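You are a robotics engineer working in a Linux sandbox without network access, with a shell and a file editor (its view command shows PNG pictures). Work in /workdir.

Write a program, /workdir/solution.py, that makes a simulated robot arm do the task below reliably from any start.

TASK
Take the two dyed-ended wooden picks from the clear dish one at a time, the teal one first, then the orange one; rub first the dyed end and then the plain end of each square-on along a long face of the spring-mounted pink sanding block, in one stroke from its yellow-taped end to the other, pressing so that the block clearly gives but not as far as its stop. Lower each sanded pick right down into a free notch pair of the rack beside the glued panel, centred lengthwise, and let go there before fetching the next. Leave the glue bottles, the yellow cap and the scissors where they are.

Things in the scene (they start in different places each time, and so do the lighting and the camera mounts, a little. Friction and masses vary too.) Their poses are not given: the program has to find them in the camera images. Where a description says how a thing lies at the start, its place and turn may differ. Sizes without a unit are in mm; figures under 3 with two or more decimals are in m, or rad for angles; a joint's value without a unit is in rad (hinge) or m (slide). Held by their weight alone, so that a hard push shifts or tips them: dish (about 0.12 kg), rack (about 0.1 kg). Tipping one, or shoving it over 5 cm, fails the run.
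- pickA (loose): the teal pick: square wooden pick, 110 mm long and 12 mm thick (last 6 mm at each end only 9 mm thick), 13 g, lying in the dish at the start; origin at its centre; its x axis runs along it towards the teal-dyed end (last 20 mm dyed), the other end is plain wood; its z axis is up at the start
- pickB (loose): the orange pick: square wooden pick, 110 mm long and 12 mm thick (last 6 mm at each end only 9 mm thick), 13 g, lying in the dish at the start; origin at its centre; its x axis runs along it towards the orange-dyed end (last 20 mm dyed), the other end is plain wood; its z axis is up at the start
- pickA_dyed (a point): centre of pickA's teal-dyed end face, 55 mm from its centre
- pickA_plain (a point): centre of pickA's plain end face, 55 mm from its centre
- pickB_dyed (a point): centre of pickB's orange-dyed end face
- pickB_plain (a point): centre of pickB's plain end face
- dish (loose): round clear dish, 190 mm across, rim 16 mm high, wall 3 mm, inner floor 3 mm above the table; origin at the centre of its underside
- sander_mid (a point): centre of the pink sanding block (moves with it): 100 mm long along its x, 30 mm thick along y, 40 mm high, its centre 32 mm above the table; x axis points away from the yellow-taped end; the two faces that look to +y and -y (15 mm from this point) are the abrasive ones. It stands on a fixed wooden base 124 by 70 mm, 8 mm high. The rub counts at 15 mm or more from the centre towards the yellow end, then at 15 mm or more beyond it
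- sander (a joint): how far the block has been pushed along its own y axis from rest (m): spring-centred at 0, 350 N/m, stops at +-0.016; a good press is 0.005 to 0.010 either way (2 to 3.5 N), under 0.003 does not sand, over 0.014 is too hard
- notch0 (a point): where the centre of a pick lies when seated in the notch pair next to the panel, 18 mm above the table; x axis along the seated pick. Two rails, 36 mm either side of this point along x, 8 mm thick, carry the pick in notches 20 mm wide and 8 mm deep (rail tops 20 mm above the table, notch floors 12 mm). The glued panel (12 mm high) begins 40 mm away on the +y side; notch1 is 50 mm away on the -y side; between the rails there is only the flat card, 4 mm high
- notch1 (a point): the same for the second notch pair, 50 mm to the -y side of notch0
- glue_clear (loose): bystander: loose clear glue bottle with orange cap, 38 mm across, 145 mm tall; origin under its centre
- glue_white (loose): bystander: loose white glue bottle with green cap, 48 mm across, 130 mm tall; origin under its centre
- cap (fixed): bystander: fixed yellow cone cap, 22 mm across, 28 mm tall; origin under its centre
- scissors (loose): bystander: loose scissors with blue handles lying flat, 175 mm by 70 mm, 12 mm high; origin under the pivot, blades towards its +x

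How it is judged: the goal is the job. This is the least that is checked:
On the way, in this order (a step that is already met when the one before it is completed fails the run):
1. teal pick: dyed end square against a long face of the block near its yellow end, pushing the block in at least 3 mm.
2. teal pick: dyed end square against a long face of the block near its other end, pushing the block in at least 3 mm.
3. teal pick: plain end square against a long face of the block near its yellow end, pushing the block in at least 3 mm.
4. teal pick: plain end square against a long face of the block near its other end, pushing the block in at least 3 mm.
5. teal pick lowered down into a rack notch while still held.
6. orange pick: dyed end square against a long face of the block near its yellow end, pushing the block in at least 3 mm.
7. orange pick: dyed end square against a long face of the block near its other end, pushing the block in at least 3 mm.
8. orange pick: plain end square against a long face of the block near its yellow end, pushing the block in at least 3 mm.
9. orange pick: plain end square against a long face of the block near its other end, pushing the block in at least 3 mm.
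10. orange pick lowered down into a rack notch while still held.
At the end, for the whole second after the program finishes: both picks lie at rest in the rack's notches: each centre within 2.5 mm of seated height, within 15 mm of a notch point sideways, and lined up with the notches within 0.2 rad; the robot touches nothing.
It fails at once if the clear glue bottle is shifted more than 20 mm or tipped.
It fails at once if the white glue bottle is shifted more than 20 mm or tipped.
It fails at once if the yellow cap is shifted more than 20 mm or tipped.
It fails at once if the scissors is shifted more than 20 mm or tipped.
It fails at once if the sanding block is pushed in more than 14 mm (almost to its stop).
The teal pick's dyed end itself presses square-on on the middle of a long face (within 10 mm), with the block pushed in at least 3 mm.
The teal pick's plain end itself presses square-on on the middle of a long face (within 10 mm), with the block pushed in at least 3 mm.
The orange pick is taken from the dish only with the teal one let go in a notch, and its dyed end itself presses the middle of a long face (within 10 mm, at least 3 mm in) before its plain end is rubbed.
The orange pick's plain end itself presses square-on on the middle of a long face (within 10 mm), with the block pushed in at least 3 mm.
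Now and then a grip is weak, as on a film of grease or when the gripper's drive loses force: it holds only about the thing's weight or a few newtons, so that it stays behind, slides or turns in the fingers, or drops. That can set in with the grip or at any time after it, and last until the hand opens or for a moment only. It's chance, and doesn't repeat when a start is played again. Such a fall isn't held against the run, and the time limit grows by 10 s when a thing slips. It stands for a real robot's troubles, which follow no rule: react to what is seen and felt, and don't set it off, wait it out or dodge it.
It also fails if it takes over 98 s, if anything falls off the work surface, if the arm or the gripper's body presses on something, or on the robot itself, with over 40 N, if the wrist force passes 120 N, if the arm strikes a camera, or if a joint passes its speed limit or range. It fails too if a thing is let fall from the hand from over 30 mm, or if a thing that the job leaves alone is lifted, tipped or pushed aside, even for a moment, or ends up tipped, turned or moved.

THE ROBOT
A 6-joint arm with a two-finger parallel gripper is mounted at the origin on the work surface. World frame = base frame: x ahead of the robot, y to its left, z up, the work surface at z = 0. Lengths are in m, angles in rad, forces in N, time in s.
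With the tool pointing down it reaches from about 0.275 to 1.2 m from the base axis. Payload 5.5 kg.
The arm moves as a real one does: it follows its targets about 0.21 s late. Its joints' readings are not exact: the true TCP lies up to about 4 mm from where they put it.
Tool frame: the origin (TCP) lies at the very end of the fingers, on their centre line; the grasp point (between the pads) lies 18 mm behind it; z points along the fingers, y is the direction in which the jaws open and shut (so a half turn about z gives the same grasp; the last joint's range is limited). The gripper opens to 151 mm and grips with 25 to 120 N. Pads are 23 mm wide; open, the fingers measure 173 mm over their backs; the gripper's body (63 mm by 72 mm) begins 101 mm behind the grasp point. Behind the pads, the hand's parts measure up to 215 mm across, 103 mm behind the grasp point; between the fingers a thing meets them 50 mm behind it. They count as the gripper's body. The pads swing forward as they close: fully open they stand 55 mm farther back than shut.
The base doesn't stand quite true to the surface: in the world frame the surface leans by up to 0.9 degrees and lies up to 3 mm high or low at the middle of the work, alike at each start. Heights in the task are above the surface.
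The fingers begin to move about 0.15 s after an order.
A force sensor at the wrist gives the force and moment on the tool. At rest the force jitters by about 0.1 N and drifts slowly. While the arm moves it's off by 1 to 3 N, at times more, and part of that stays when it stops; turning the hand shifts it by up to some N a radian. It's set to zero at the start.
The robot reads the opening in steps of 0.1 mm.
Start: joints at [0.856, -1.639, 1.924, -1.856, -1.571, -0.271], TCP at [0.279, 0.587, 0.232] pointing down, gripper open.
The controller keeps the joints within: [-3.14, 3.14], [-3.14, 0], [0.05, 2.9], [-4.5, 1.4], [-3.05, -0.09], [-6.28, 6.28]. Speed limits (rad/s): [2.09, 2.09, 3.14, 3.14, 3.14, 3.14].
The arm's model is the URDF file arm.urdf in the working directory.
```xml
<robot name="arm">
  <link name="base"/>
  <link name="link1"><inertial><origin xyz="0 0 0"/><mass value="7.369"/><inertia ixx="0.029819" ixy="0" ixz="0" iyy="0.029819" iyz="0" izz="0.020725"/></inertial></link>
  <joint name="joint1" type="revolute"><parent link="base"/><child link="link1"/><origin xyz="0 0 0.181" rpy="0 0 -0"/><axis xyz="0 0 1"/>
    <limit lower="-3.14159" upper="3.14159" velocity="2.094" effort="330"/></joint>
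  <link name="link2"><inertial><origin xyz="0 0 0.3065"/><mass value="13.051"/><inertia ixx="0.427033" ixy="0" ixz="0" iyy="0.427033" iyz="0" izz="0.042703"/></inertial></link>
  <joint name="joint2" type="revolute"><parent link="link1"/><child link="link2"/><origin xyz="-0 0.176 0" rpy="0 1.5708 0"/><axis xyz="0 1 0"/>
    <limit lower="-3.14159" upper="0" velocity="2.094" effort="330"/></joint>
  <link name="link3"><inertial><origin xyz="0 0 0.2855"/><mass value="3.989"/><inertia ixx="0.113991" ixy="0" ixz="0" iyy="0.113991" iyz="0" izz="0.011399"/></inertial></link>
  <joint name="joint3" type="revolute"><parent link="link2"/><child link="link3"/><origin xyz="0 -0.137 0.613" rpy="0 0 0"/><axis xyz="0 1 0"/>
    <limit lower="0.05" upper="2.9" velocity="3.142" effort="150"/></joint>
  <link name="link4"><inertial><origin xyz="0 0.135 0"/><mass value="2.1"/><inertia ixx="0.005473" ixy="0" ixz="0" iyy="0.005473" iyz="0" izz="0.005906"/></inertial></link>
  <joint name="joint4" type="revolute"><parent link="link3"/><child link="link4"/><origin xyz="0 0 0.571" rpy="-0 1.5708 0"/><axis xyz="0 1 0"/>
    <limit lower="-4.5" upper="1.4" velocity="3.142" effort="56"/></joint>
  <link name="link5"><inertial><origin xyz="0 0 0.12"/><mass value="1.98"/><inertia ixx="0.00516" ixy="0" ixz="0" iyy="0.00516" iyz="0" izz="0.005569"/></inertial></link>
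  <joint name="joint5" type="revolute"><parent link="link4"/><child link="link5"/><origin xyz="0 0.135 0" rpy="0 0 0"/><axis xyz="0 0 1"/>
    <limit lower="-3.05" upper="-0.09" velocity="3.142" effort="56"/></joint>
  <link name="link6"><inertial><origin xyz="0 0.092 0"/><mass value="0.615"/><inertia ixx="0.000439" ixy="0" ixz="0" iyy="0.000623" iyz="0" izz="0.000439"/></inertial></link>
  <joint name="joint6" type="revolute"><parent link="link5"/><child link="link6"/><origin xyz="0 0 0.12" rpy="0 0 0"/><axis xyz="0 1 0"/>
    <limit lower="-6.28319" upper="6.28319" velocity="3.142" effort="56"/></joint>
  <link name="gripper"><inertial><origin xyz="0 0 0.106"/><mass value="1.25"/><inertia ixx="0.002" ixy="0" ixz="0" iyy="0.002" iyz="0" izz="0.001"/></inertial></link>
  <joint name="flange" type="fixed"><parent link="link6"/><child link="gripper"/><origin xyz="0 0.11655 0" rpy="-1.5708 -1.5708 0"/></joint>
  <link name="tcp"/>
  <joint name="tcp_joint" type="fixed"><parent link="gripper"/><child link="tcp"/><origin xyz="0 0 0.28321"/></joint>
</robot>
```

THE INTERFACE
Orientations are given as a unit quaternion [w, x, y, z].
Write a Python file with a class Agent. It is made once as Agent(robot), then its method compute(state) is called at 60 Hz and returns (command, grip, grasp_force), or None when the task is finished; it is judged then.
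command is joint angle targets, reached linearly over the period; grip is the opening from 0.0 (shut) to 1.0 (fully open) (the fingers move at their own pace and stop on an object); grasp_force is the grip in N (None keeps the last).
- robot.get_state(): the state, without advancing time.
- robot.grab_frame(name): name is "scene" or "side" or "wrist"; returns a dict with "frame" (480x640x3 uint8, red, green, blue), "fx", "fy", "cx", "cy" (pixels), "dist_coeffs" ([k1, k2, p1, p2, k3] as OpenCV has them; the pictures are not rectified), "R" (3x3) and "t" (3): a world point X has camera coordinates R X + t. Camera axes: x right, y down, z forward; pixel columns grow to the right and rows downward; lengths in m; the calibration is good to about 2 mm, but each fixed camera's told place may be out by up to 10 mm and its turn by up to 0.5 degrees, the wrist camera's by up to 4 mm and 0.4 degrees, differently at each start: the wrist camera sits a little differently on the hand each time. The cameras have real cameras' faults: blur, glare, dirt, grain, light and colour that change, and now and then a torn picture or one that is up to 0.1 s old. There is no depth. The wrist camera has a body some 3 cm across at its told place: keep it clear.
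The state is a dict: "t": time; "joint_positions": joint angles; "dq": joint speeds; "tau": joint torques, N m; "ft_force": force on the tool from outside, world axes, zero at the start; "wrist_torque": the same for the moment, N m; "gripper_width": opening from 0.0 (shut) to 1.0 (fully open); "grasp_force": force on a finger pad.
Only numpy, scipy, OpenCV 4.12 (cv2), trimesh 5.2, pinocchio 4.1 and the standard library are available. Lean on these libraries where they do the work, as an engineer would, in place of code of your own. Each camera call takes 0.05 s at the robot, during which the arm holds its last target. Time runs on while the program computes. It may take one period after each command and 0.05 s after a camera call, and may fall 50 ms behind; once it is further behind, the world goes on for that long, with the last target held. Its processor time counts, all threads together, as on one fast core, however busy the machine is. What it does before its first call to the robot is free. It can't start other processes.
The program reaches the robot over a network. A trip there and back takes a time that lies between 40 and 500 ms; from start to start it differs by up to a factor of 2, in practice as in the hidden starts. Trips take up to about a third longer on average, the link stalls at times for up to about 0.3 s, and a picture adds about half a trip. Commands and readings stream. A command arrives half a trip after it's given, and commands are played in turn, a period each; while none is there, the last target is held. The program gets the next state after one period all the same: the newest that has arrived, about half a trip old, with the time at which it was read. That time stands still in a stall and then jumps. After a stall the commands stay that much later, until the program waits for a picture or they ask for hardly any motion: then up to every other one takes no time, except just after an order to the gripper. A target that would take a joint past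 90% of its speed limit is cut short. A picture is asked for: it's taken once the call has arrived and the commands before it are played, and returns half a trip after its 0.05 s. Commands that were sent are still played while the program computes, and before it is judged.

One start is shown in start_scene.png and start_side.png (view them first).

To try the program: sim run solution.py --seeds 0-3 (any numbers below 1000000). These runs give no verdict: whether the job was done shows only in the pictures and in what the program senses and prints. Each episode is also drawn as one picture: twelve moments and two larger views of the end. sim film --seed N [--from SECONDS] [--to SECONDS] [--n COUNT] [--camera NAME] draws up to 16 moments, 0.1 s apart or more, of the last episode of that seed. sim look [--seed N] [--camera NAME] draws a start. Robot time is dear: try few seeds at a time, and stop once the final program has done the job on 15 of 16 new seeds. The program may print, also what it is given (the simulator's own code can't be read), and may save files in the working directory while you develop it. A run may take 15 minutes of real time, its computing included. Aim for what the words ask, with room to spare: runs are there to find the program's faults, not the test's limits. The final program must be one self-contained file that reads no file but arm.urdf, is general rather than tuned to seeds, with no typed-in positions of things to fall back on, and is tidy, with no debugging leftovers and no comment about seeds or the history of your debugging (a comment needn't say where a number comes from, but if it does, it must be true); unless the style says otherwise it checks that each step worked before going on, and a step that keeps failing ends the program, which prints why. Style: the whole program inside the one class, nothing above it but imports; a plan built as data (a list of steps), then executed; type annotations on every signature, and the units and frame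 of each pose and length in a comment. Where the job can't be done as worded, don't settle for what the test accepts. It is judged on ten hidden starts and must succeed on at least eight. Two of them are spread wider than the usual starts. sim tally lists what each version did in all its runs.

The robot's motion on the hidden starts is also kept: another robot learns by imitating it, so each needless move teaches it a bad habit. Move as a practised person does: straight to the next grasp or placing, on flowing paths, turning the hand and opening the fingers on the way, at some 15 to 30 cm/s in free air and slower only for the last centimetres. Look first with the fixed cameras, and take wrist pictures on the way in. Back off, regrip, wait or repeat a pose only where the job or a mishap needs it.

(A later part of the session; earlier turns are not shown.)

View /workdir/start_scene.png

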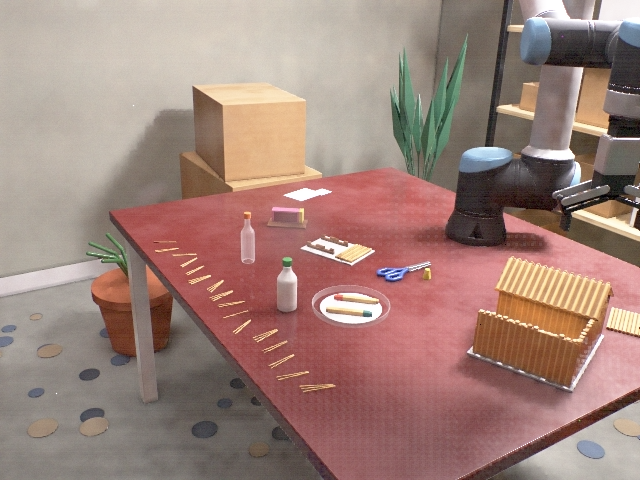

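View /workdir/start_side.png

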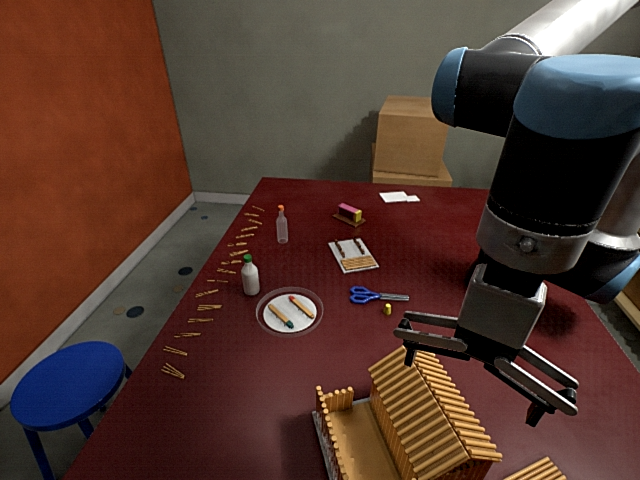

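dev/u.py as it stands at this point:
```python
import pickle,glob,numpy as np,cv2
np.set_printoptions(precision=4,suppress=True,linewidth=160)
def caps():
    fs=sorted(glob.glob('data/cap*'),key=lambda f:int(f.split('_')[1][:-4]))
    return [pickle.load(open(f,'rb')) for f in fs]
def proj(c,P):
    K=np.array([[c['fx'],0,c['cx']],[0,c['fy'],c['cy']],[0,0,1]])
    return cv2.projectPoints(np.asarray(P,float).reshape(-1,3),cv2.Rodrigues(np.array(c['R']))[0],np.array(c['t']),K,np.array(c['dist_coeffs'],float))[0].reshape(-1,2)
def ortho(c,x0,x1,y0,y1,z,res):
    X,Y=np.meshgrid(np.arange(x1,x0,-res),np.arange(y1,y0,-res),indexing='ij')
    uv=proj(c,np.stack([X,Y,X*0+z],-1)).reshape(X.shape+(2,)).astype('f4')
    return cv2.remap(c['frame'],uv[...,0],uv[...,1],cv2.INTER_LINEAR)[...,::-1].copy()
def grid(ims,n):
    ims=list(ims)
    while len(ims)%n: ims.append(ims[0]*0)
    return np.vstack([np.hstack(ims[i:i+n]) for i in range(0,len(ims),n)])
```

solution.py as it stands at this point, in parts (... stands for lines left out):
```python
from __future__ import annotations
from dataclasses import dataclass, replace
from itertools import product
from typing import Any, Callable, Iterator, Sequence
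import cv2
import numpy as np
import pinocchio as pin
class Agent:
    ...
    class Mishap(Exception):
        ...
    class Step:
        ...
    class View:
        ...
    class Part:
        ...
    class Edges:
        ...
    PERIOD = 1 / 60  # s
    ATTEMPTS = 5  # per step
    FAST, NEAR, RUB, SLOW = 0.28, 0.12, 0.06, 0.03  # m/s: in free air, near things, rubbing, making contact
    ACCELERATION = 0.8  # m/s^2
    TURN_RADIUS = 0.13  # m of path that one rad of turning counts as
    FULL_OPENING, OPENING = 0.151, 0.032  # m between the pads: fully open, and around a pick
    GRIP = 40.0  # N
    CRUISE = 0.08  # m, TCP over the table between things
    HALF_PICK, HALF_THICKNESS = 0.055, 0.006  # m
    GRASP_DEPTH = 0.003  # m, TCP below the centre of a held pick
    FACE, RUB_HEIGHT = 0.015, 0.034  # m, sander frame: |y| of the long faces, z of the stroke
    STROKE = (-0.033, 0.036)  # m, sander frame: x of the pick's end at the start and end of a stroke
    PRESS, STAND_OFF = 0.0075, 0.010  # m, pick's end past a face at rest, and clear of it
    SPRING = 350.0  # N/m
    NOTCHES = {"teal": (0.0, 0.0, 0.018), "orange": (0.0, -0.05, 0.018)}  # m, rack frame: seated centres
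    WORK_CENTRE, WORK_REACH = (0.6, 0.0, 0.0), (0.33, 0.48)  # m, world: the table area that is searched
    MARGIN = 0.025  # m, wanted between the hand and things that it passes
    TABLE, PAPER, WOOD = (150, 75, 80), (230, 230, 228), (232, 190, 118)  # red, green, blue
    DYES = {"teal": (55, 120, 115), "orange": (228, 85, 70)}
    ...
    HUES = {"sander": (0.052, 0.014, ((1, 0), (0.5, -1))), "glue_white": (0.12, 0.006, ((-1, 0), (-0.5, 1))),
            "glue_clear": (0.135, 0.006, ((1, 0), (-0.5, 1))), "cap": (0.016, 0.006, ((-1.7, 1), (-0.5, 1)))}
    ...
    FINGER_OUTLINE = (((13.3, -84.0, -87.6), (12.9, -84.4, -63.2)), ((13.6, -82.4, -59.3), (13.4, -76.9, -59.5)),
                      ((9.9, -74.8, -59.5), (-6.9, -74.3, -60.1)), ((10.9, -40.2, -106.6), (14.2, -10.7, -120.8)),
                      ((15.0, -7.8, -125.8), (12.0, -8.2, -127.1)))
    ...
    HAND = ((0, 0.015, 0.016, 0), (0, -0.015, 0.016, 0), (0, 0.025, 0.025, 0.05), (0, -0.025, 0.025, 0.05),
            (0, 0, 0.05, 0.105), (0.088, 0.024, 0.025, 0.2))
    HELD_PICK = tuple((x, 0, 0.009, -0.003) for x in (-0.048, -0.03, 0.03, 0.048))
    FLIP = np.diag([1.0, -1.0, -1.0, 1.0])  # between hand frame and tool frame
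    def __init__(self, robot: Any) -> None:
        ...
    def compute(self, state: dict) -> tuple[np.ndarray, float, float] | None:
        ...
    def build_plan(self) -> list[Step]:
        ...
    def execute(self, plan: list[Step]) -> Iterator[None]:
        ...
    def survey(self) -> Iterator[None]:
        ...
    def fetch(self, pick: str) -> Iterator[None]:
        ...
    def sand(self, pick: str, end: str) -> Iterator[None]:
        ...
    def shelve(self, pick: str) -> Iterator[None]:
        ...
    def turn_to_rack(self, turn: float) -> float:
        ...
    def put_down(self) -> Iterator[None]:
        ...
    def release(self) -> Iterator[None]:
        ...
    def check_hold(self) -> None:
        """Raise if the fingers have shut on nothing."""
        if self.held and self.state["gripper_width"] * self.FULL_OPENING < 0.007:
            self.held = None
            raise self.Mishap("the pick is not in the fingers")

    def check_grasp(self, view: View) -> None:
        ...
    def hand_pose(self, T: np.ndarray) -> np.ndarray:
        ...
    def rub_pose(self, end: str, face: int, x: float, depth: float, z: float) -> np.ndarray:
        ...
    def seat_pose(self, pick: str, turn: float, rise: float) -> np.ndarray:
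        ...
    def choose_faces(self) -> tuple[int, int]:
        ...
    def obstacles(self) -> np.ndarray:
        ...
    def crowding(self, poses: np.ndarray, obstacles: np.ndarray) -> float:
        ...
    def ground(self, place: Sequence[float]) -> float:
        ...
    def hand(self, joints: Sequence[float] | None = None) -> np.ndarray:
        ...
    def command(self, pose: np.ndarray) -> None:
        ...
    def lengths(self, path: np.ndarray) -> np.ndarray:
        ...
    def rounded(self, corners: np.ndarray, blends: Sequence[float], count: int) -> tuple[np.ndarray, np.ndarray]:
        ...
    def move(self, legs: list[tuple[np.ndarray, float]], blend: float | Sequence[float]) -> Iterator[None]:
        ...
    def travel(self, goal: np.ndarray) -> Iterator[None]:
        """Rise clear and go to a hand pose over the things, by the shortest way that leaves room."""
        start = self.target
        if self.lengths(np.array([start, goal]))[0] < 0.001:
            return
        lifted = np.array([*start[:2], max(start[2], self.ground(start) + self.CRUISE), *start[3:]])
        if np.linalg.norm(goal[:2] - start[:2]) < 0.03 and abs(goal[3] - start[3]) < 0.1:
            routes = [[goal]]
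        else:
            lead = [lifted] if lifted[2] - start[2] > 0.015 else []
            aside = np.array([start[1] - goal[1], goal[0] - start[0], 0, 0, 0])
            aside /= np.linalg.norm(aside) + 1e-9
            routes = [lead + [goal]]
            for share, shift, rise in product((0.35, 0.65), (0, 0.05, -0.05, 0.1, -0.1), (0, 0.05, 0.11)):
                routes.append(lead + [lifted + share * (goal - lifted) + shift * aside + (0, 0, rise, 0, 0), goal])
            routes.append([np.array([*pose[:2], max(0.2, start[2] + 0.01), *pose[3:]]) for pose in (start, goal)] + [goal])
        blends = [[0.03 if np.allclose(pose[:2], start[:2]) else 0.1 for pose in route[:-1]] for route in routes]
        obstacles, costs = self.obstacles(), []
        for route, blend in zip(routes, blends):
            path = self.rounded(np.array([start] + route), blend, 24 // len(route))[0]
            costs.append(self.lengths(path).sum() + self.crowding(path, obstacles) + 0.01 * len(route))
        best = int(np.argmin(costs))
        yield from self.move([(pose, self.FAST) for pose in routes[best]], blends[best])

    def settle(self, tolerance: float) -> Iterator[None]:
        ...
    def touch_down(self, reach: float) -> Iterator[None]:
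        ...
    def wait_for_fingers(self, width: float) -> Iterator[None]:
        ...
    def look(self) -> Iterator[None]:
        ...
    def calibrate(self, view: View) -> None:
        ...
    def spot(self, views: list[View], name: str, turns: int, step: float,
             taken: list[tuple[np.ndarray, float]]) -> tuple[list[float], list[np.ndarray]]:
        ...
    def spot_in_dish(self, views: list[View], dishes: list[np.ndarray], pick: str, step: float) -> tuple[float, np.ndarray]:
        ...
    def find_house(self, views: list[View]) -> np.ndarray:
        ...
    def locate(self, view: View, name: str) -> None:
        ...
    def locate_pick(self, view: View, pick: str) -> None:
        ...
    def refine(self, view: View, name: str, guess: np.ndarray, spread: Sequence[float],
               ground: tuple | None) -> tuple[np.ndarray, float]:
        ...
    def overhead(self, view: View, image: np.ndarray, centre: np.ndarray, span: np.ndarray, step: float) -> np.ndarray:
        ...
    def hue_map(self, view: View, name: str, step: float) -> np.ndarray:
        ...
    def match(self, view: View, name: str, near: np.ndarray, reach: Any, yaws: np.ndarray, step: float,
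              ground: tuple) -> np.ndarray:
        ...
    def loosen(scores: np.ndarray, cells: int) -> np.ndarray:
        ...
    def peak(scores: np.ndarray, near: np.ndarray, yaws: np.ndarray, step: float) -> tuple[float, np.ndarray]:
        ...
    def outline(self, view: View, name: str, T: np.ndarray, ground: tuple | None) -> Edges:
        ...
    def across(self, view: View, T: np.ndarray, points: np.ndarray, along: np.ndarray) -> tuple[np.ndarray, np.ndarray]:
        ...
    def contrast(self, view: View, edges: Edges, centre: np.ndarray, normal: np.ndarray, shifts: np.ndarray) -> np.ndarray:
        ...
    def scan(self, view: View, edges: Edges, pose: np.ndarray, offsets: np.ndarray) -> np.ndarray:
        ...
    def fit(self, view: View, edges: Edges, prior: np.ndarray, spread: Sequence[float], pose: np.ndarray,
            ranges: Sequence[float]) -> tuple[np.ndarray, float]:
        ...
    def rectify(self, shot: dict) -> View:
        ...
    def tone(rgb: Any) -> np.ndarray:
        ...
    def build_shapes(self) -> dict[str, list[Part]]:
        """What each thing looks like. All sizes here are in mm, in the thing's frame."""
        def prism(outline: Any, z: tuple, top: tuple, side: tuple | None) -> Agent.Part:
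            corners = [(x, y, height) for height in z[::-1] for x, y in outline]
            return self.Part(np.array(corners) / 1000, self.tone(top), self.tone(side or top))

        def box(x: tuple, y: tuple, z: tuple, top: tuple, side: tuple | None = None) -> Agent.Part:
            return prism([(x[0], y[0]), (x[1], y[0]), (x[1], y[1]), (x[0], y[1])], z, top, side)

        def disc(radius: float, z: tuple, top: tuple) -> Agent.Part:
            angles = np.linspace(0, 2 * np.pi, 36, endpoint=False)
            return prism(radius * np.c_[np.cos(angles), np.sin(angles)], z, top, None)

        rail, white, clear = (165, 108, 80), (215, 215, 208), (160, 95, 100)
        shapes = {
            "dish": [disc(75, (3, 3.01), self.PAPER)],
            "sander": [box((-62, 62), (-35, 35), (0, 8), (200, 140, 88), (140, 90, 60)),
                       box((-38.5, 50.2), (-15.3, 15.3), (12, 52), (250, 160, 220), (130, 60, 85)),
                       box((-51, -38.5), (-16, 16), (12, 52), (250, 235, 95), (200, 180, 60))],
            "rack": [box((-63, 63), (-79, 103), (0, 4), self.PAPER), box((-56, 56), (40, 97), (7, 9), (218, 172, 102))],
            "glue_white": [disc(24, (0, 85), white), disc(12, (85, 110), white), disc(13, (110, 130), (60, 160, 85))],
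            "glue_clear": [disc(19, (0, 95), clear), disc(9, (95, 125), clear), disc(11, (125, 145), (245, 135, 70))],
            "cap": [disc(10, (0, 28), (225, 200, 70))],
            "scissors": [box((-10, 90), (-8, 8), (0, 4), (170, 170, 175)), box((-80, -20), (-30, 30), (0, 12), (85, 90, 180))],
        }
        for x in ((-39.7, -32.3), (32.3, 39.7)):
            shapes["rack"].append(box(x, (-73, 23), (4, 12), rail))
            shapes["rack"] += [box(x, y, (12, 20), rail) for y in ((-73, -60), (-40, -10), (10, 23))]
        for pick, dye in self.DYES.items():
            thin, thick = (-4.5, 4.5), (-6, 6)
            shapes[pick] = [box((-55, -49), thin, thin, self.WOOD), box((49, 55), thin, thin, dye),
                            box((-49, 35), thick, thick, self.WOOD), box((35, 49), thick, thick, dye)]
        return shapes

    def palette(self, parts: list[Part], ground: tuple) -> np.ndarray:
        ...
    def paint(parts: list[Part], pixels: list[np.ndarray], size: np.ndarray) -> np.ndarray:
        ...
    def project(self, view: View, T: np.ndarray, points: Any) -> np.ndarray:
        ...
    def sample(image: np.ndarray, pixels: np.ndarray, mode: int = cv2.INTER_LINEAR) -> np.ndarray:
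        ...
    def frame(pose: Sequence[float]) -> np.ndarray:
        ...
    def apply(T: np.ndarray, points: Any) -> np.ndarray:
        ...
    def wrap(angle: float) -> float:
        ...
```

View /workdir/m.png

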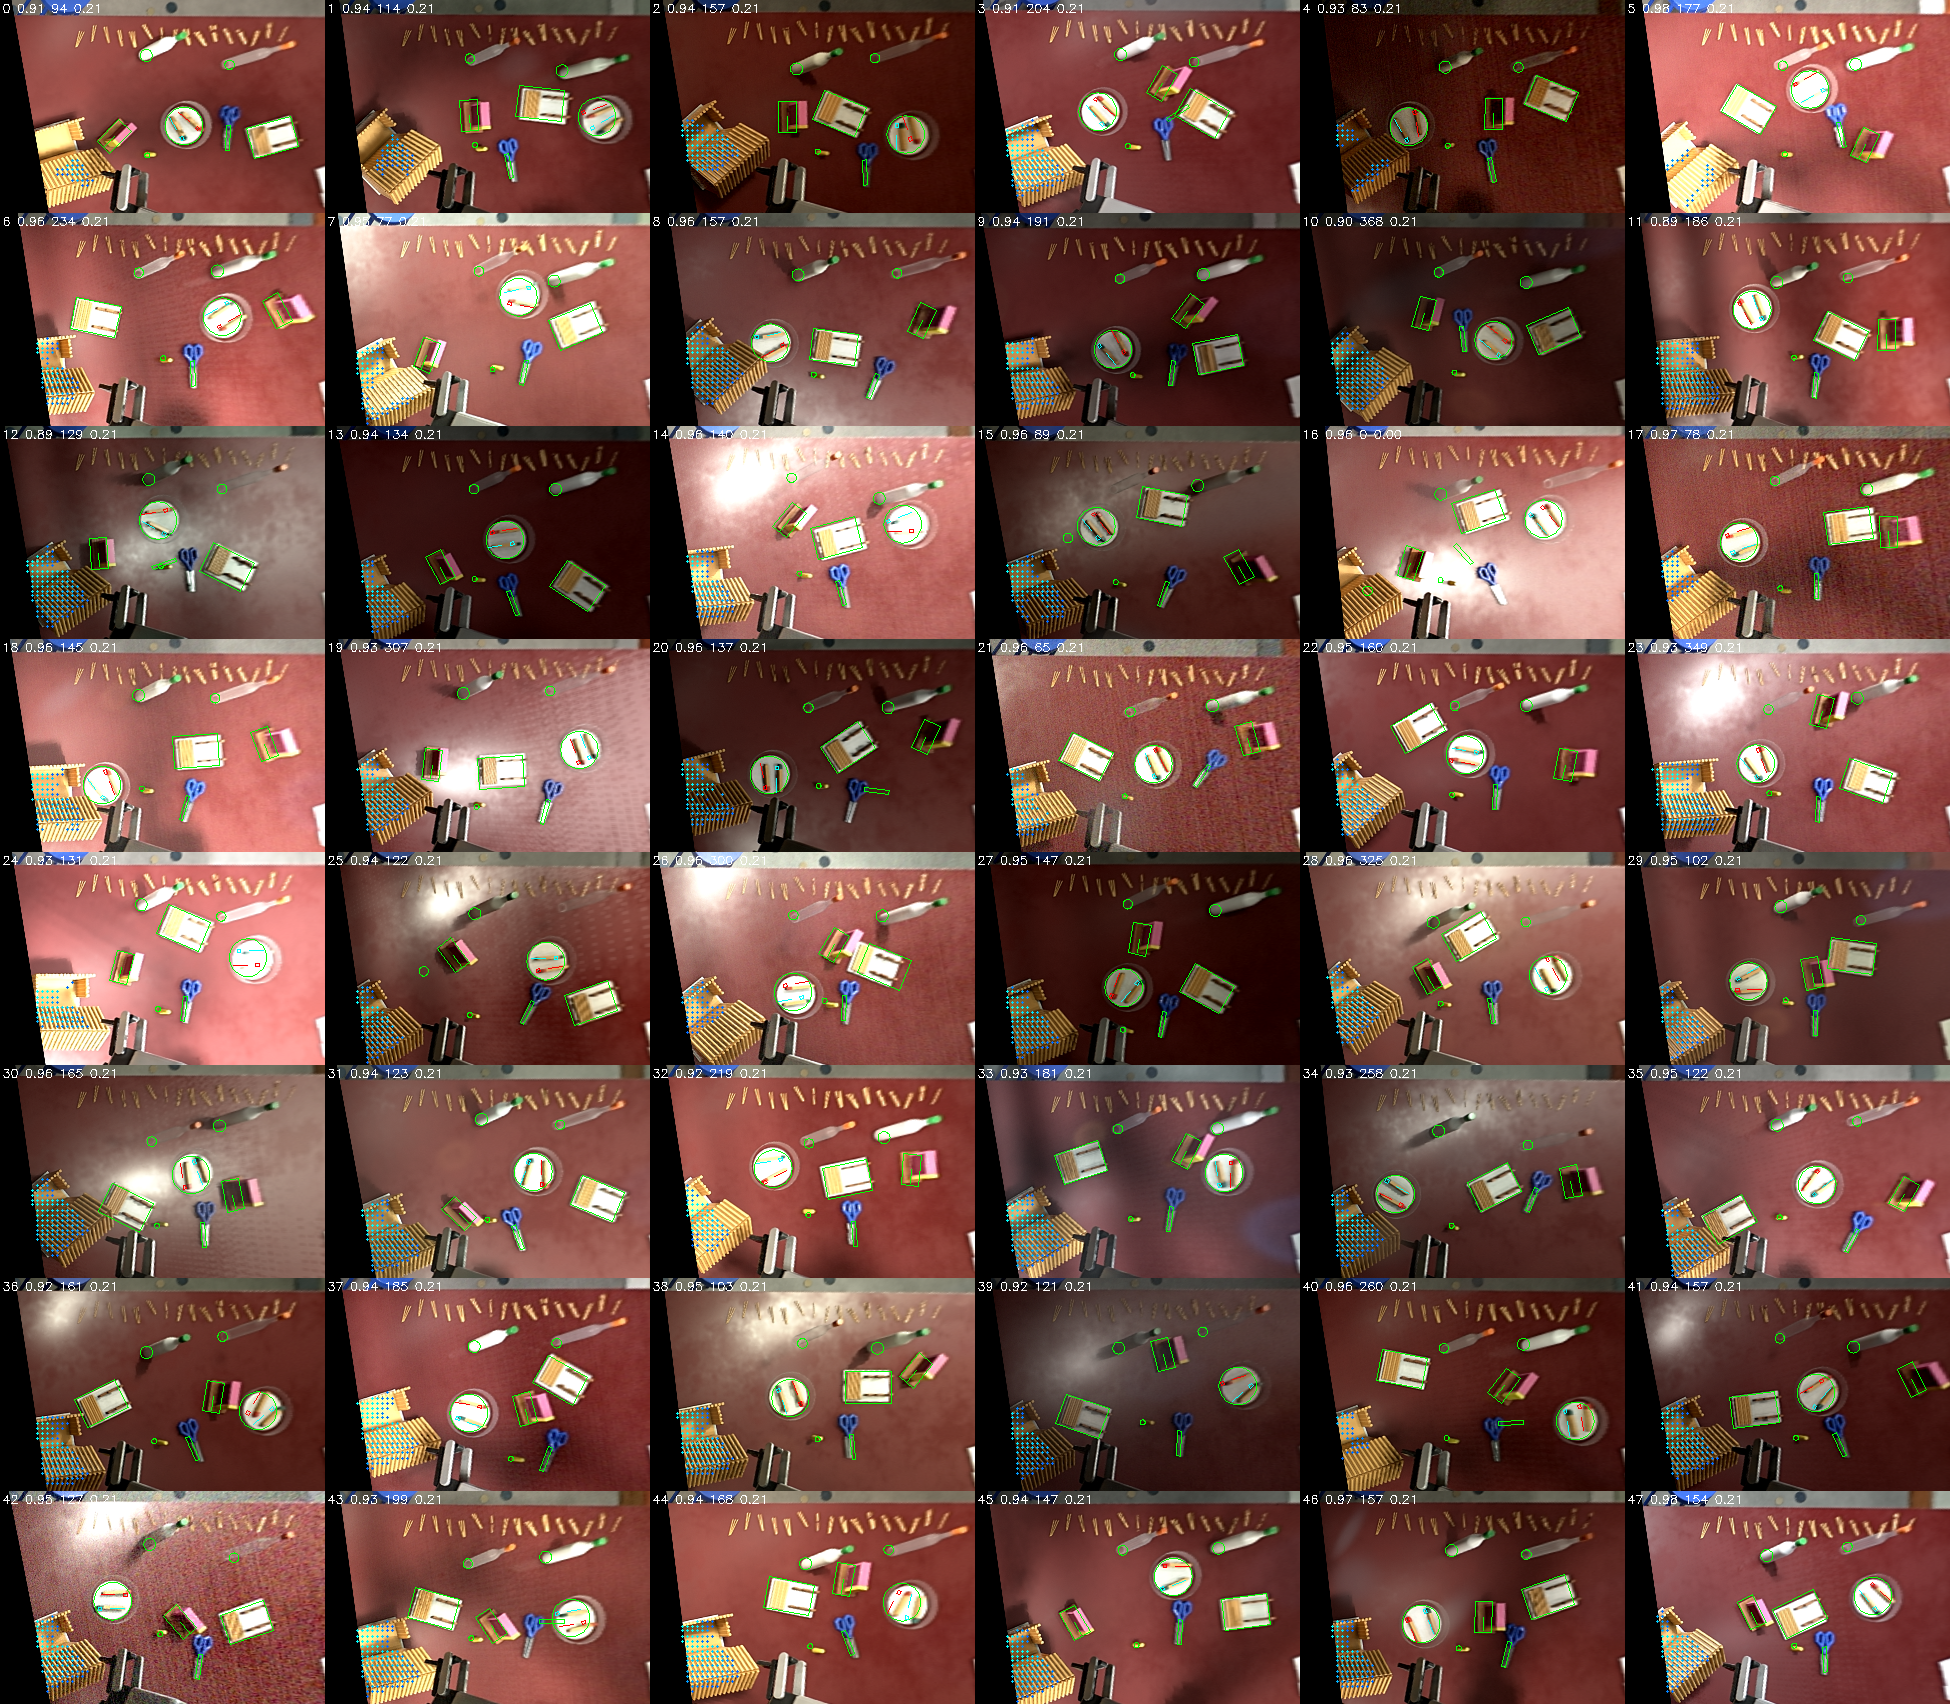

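```bash
cd /workdir; python - <<'E'
s=open('solution.py').read()
s=s.replace("            routes = [lead + [goal]]\n","""            halfway = np.array([*(start[:2] + goal[:2]) / 2, max(lifted[2], goal[2]), *(start[3:] + goal[3:]) / 2])
            routes = [lead + [halfway, goal]]
""").replace("lifted + share * (goal - lifted) + shift","halfway + share * (goal - start) * (1, 1, 0, 1, 1) + shift").replace("product((0.35, 0.65), (0, 0.05","product((-0.15, 0.15), (0, 0.05")
open('solution.py','w').write(s)
E
cat > dev/logtail.py <<'E'


import pickle, os, time
class _Rob:
    def __init__(s, r, a): s.r=r; s.a=a; s.pics=[]
    def get_state(s): return s.r.get_state()
    def grab_frame(s, n):
        c=s.r.grab_frame(n); s.pics.append(dict(c,name=n,st=s.a.state,held=s.a.held,grasp=s.a.grasp.copy(),poses={k:v.copy() for k,v in s.a.poses.items()},target=s.a.target.copy(),measured=set(s.a.measured))); return c
_A=Agent
class Agent(_A):
    def __init__(s, robot):
        s.rob=_Rob(robot,s); s.log=[]; s.snaps=[]; super().__init__(s.rob)
    def fault(s): pass
    def compute(s, st):
        try:
            s.state=st; s.fault()
            r=super().compute(st)
        except Exception:
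            import traceback; traceback.print_exc(); print(traceback.format_exc()); r=None
        s.log.append(np.r_[st['t'],s.target,s.hand()[:3,3],st['ft_force'],st['wrist_torque'],st['gripper_width']*151,st['grasp_force'],s.opening])
        if r is None:
            f=f'data/run{os.getpid()}.pkl'; print('log',f)
            pickle.dump(dict(log=np.array(s.log),pics=s.rob.pics,poses=s.poses,err=s.mount_error,mount=s.mount),open(f,'wb'))
        return r
E
cat > dev/go.sh <<'E'
cd /workdir; cat solution.py dev/logtail.py $2 > dev/logged.py; sim run dev/logged.py --seeds $1
E
bash dev/go.sh 0-1
```

```text
seed 0: ran (48.28 s, 1.04 s of it while the program computed)
  peaks (forces smoothed over 0.04 s; joint_speed as a share of its limit): {'wrist_N': 83.11, 'joint_speed': 0.69}
  printed:
    dish [ 5.014e+02  1.050e+01  6.900e+00 -2.700e+00 -2.000e-01 -0.000e+00] 1.0
    teal [ 490.7   40.2   15.9 3693.4    0.     0. ] 0.7228614687919617 0.23655913978494625
    grasp [-0.   0.3  3.   0.  60.  -0.2] 0.9807692307692307
    sander [ 4.6150e+02  2.9260e+02  4.5000e+00  5.4904e+03 -6.0000e-01  2.1000e+00] 0.7891373801916933
    grasp [ 0.1  0.7  2.9  0.7 30.1  0.1] 1.0
    grasp [ -0.9   0.    2.9  -0.2 116.1   0. ] 0.5384615384615384
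    rack [ 4.609e+02 -3.591e+02  0.000e+00  2.791e+02 -2.000e-01  1.000e+00] 0.8099173553719008
    dish [ 5.027e+02  9.500e+00  6.400e+00 -1.350e+01 -5.000e-01  3.000e-01] 1.0
    orange [ 518.5  -14.9   15.4 3973.3   -0.     0. ] 0.8009631037712097 0.4838709677419355
    grasp [  1.4   0.    3.   -0.3 -25.1  -0. ] 0.9423076923076923
    sander [ 4.617e+02  2.925e+02  4.000e+00  5.490e+03 -3.000e-01  5.000e-01] 0.7922077922077922
    grasp [ 0.2  0.4  3.   0.2 40.8 -0. ] 0.7692307692307693
    grasp [0.8 0.6 3.1 0.1 2.6 0. ] 0.5769230769230769
    rack [ 4.609e+02 -3.590e+02  7.000e-01  2.790e+02 -4.000e-01  2.100e+00] 0.7364864864864865
    46.7 s: both picks are sanded and lie in the rack.
    log data/run12048.pkl
seed 1: ran (43.33 s, 1.11 s of it while the program computed)
  peaks (forces smoothed over 0.04 s; joint_speed as a share of its limit): {'wrist_N': 91.68, 'joint_speed': 0.44}
  printed:
    dish [ 5.255e+02 -3.522e+02  4.600e+00  4.300e+00 -6.000e-01  1.000e-01] 1.0
    teal [ 5.0090e+02 -3.7090e+02  1.3500e+01  2.1845e+03 -0.0000e+00  1.0000e-01] 0.7617390751838684 0.9139784946236559
    grasp [ 0.4  0.1  2.9  0.1 -4.9  0.1] 0.8571428571428571
    sander [532.1 168.1   2.2  63.2  -3.4   3.2] 0.9329073482428115
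    grasp [ 0.5  0.2  2.9  0.2 -3.8  0.1] 0.8571428571428571
    grasp [-0.2  0.3  2.9  0.2 32.2  0.1] 0.7551020408163265
    rack [ 5.785e+02 -1.318e+02 -5.000e-01 -1.071e+02 -1.100e+00  2.200e+00] 0.9107883817427386
    dish [ 5.260e+02 -3.518e+02  4.200e+00  4.700e+00 -9.000e-01 -1.000e-01] 1.0
    orange [ 5.5630e+02 -3.3680e+02  1.3100e+01  1.9692e+03 -0.0000e+00  1.0000e-01] 0.8107180595397949 0.8777777777777778
    grasp [ 2.400e+00 -3.000e-01  2.900e+00 -1.000e-01 -1.097e+02 -0.000e+00] 0.8775510204081632
    sander [532.3 168.2   1.6  63.5  -4.    3.6] 0.9612903225806452
    grasp [   2.5   -0.3    2.9   -0.2 -116.3   -0. ] 0.8653846153846154
    grasp [  1.3  -0.4   2.9  -0.1 -50.    0.1] 0.6730769230769231
    rack [ 5.786e+02 -1.313e+02 -3.000e-01 -1.071e+02 -1.300e+00  3.300e+00] 0.8667917448405253
    41.8 s: both picks are sanded and lie in the rack.
    log data/run12049.pkl
seed 0 drawn, picture: /workdir/pics/film_51_0.png
seed 1 drawn, picture: /workdir/pics/film_51_1.png
2 run
```

```bash
cd /workdir; cat > dev/plot.py <<'E'
from u import *
import sys
def plot(L,t0,t1,W=1900):
    L=L[(L[:,0]>t0)&(L[:,0]<t1)]
    x=((L[:,0]-t0)/(t1-t0)*W); out=[]
    sp=np.r_[0,np.linalg.norm(np.diff(L[:,6:9],axis=0),axis=1)/np.maximum(np.diff(L[:,0]),1/60)]
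    c,s=np.cos(L[:,4]),np.sin(L[:,4])
    for ys,lo,hi,g in [([L[:,3]*1000,L[:,8]*1000,sp*300],0,100,10),([L[:,9]*c+L[:,10]*s,-L[:,9]*s+L[:,10]*c,L[:,11]],-6,6,1),([L[:,15],L[:,16],L[:,11]],0,100,10)]:
        im=np.full((300,W,3),255,'u1')
        for v in np.arange(lo,hi,g): y=int((hi-v)/(hi-lo)*300); cv2.line(im,(0,y),(W,y),(220,220,220)); cv2.putText(im,str(v),(0,y),0,.4,0)
        for t in range(int(t0)+1,int(t1)+1): u=int((t-t0)/(t1-t0)*W); cv2.line(im,(u,0),(u,300),(220,220,220)); cv2.putText(im,str(t),(u,10),0,.4,0)
        for y,col in zip(ys,[(0,0,255),(0,160,0),(255,0,0)]): cv2.polylines(im,[np.int32(np.c_[x,(hi-y)/(hi-lo)*300])],False,col)
        out.append(im)
    return np.vstack(out)
if __name__=='__main__':
    a=sys.argv[1:]
    cv2.imwrite('m.png',np.vstack([plot(pickle.load(open(f'data/run{a[i]}.pkl','rb'))['log'],float(a[i+1]),float(a[i+2])) for i in range(0,len(a),3)]))
E
python dev/plot.py 12048 3 26 12049 20 43; python -c "
import sys;sys.path.insert(0,'dev')
from u import *
P=pickle.load(open('data/run12048.pkl','rb'))['pics'][3:]
cv2.imwrite('m2.png',grid([c['frame'][:400,80:560,::-1] for c in P],4))"
```

View /workdir/m.png

View /workdir/m2.png

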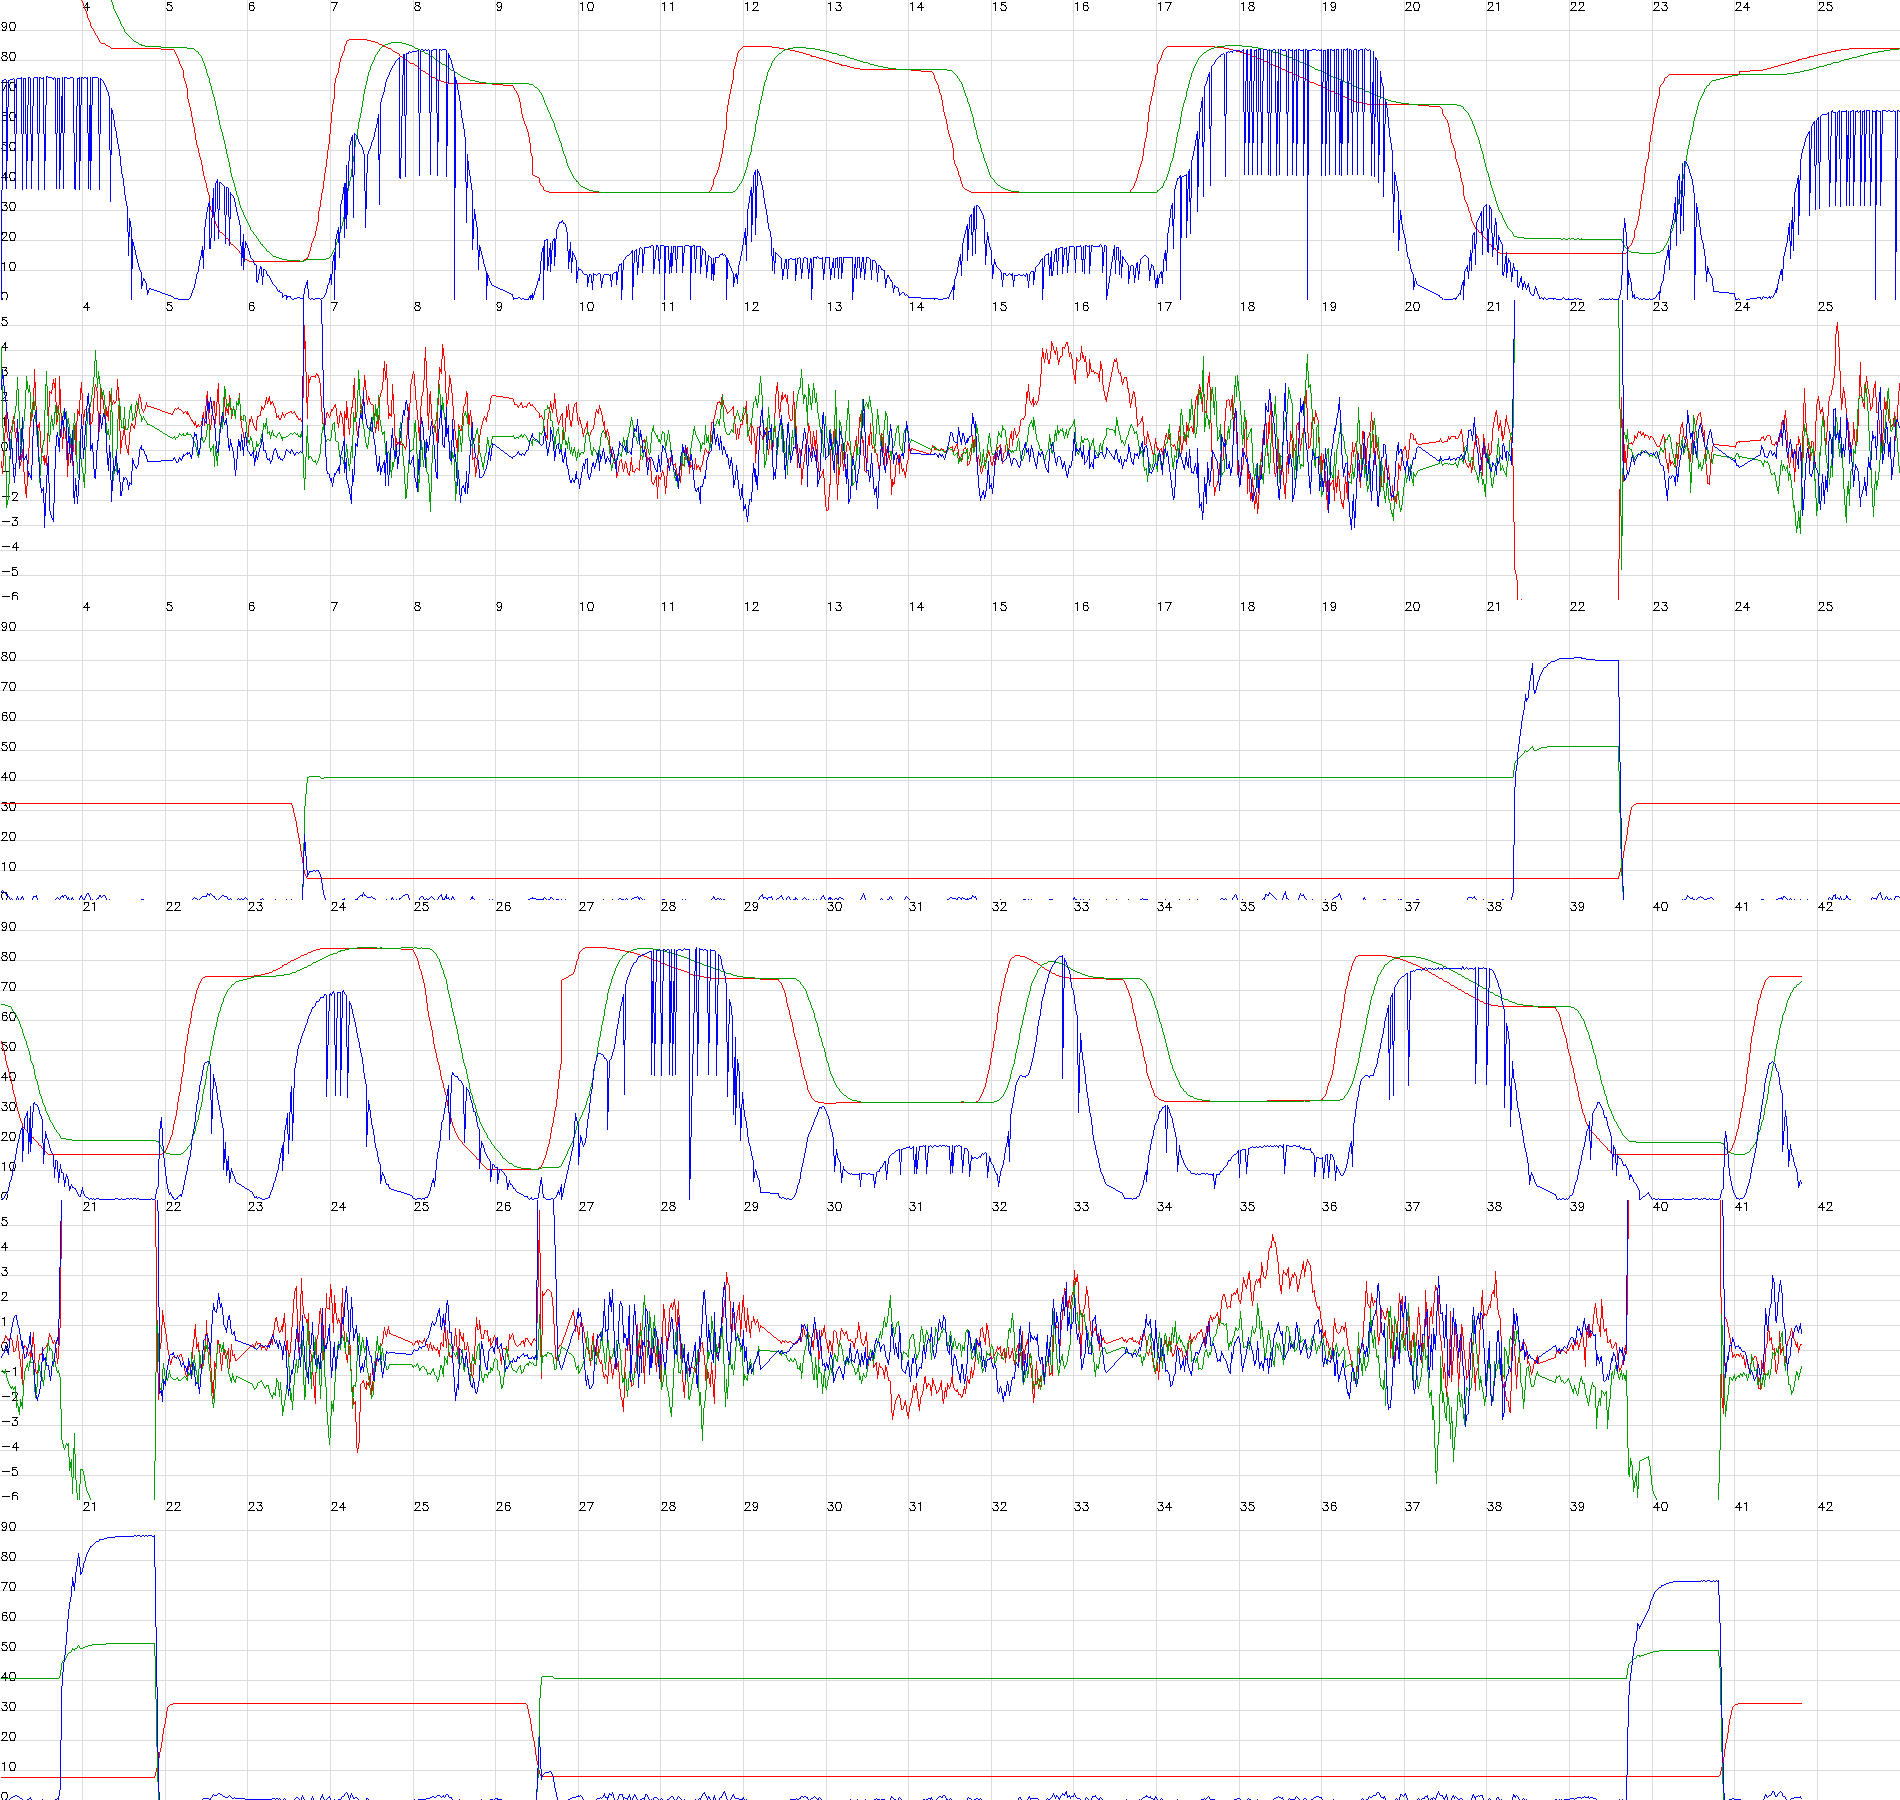

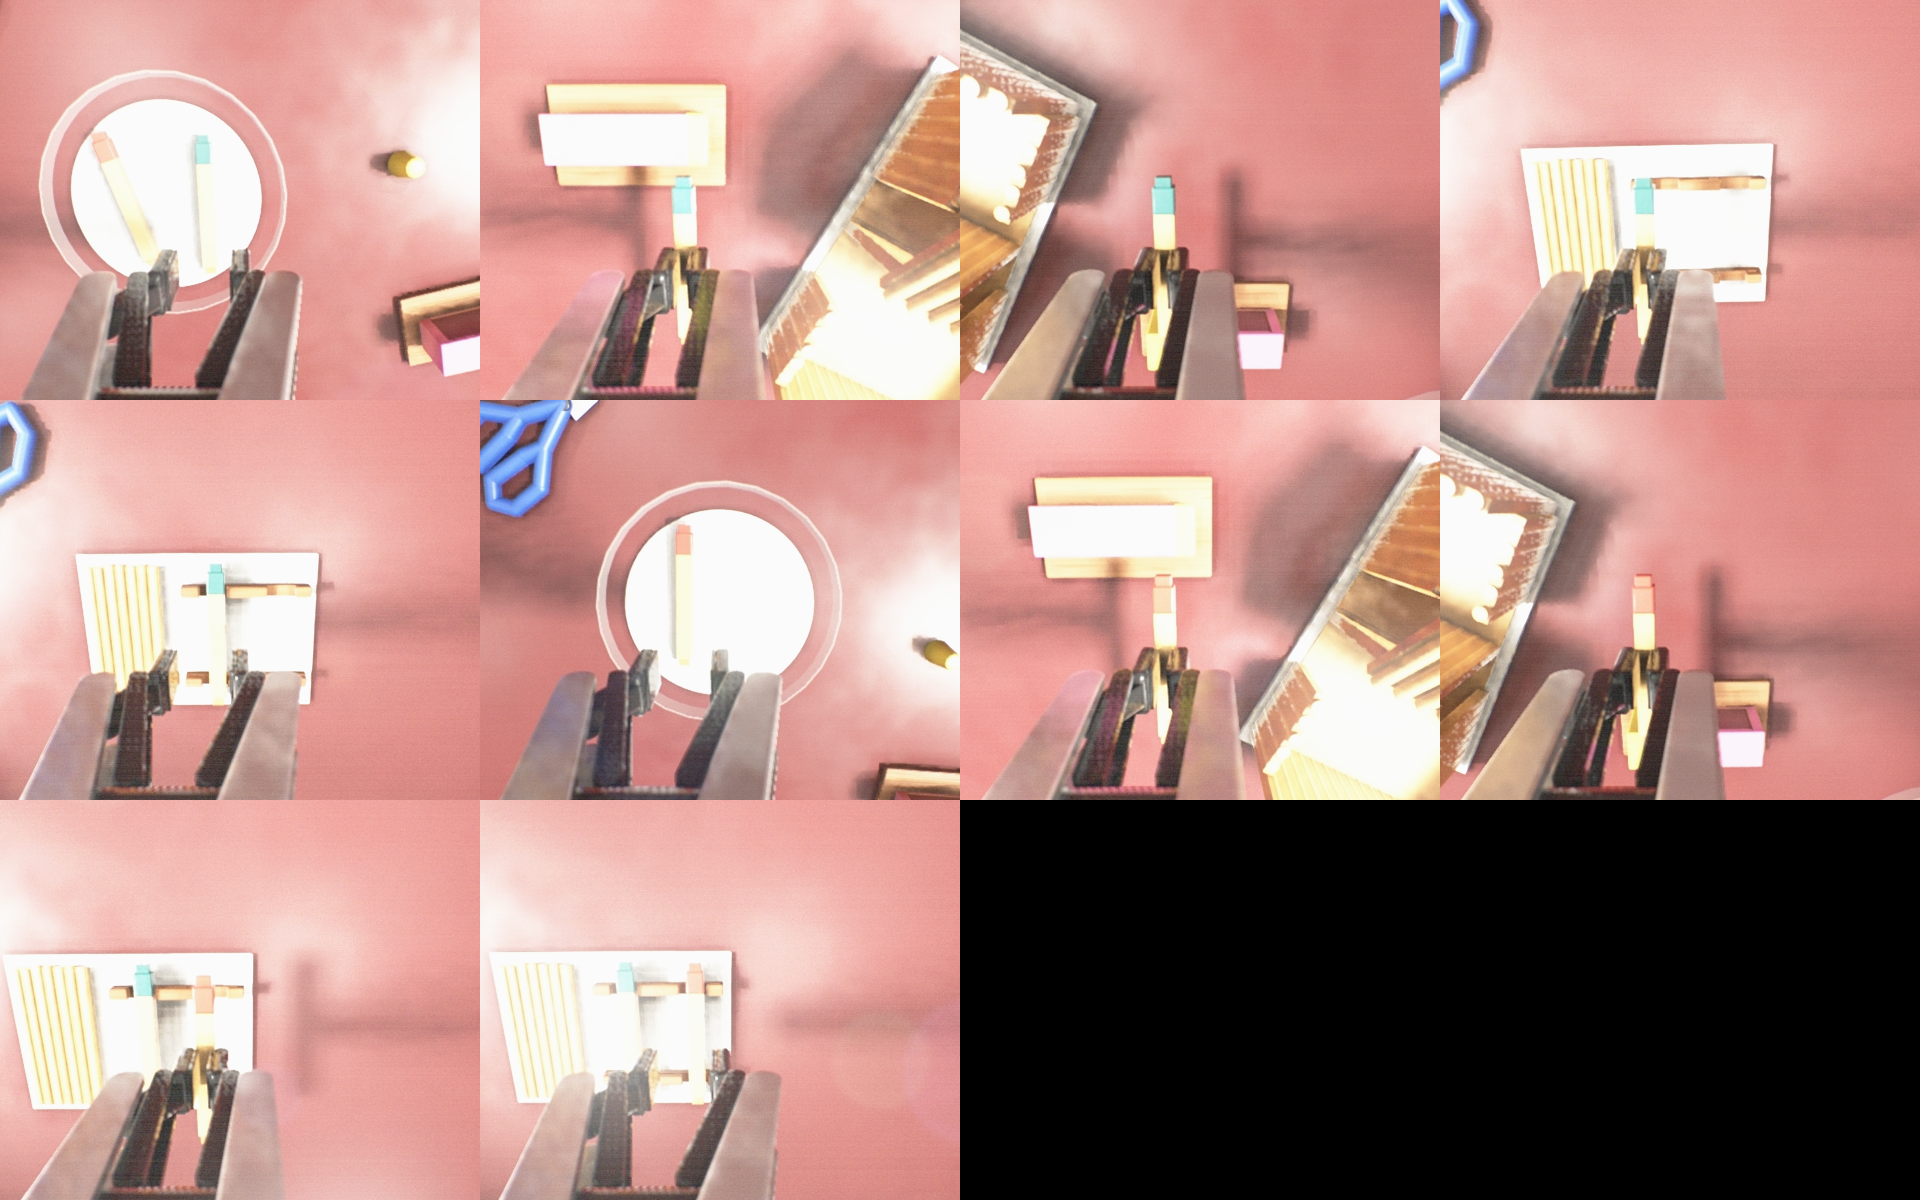

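```bash
cd /workdir; sed -i 's/disc(75, (3, 3.01)/disc(76, (3, 3.01)/; s/FULL_OPENING < 0.007/FULL_OPENING < 0.004/' solution.py; cat > dev/touch.py <<'E'
_B=Agent
class Agent(_B):
    def build_plan(s): return [s.Step('survey'),s.Step('probe')]
    def probe(s):
        for name,look,pt,h in [('dish',(-.02,0),None,.003),('sander',(-.03,-.08),(0,0),.052),('rack',(0,0),(0,-.025),.004)]:
            s.opening=0.0
            P=s.poses[name]; yaw=1.57 if name=='sander' else 0
            yield from s.travel(s.hand_pose(s.frame(P)@s.frame((*look,.08,yaw))))
            v=yield from s.look(); s.locate(v,name); P=s.poses[name]
            if pt is None:
                a,b=(s.spot_in_dish([v],[P],k,.002)[1] for k in s.DYES); T=s.frame((*(a[:2]+b[:2])/2,P[2],a[3]))
                if np.cos(a[3]-s.target[3])<0: T=T@s.frame((0,0,0,np.pi))
            else: T=s.frame(P)@s.frame((*pt,0,yaw))
            yield from s.move([(s.hand_pose(T@s.frame((0,0,.08,0))),.2),(s.hand_pose(T@s.frame((0,0,h+.006,0))),.12)],.01)
            yield from s.settle(.0005); f0=s.state['ft_force'][2]
            while s.state['ft_force'][2]-f0<3:
                s.command(s.target-(0,0,.005/60,0,0)); yield
            print('TOUCH',name,'vision',round(P[2]*1000,1),'touch',round((s.hand()[2,3]-h)*1000,1),P[:2].round(2))
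E
bash dev/go.sh 1-6 dev/touch.py | grep -e TOUCH -e seed -e log -e Error
```

```text
seed 1: ran (21.91 s, 1.08 s of it while the program computed)
    TOUCH dish vision 0.2 touch 0.6 [ 0.53 -0.35]
    TOUCH sander vision 2.1 touch 1.7 [0.53 0.17]
    TOUCH rack vision -0.8 touch 1.1 [ 0.58 -0.13]
    log data/run14862.pkl
seed 2: ran (19.2 s, 1.09 s of it while the program computed)
    TOUCH dish vision 2.0 touch 2.0 [0.54 0.24]
    TOUCH sander vision 2.3 touch 1.9 [ 0.65 -0.02]
    TOUCH rack vision -0.4 touch 0.6 [ 0.53 -0.2 ]
    log data/run14861.pkl
seed 3: ran (21.8 s, 1.07 s of it while the program computed)
    TOUCH dish vision 0.9 touch 0.2 [ 0.46 -0.27]
    TOUCH sander vision 3.4 touch 1.7 [0.53 0.2 ]
    TOUCH rack vision 0.3 touch 1.0 [ 0.54 -0.01]
    log data/run14858.pkl
seed 4: ran (18.9 s, 1.07 s of it while the program computed)
    TOUCH dish vision 1.9 touch 2.1 [0.5  0.32]
    TOUCH sander vision 1.8 touch 1.2 [ 0.55 -0.02]
    TOUCH rack vision -0.7 touch 1.1 [ 0.61 -0.26]
    log data/run14859.pkl
seed 5: ran (22.54 s, 1.07 s of it while the program computed)
    TOUCH dish vision 2.1 touch 2.0 [0.64 0.02]
    TOUCH sander vision 1.7 touch -0.0 [ 0.42 -0.2 ]
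    TOUCH rack vision 1.1 touch 2.0 [0.56 0.26]
    log data/run15738.pkl
seed 6: stopped at 7.47 s: the force at the wrist passed 120 N (7.47 s, 1.07 s of it while the program computed)
seed 1 drawn, picture: /workdir/pics/film_57_1.png
seed 2 drawn, picture: /workdir/pics/film_57_2.png
seed 3 drawn, picture: /workdir/pics/film_57_3.png
seed 4 drawn, picture: /workdir/pics/film_57_4.png
seed 5 drawn, picture: /workdir/pics/film_57_5.png
seed 6 drawn, picture: /workdir/pics/film_57_6.png
```

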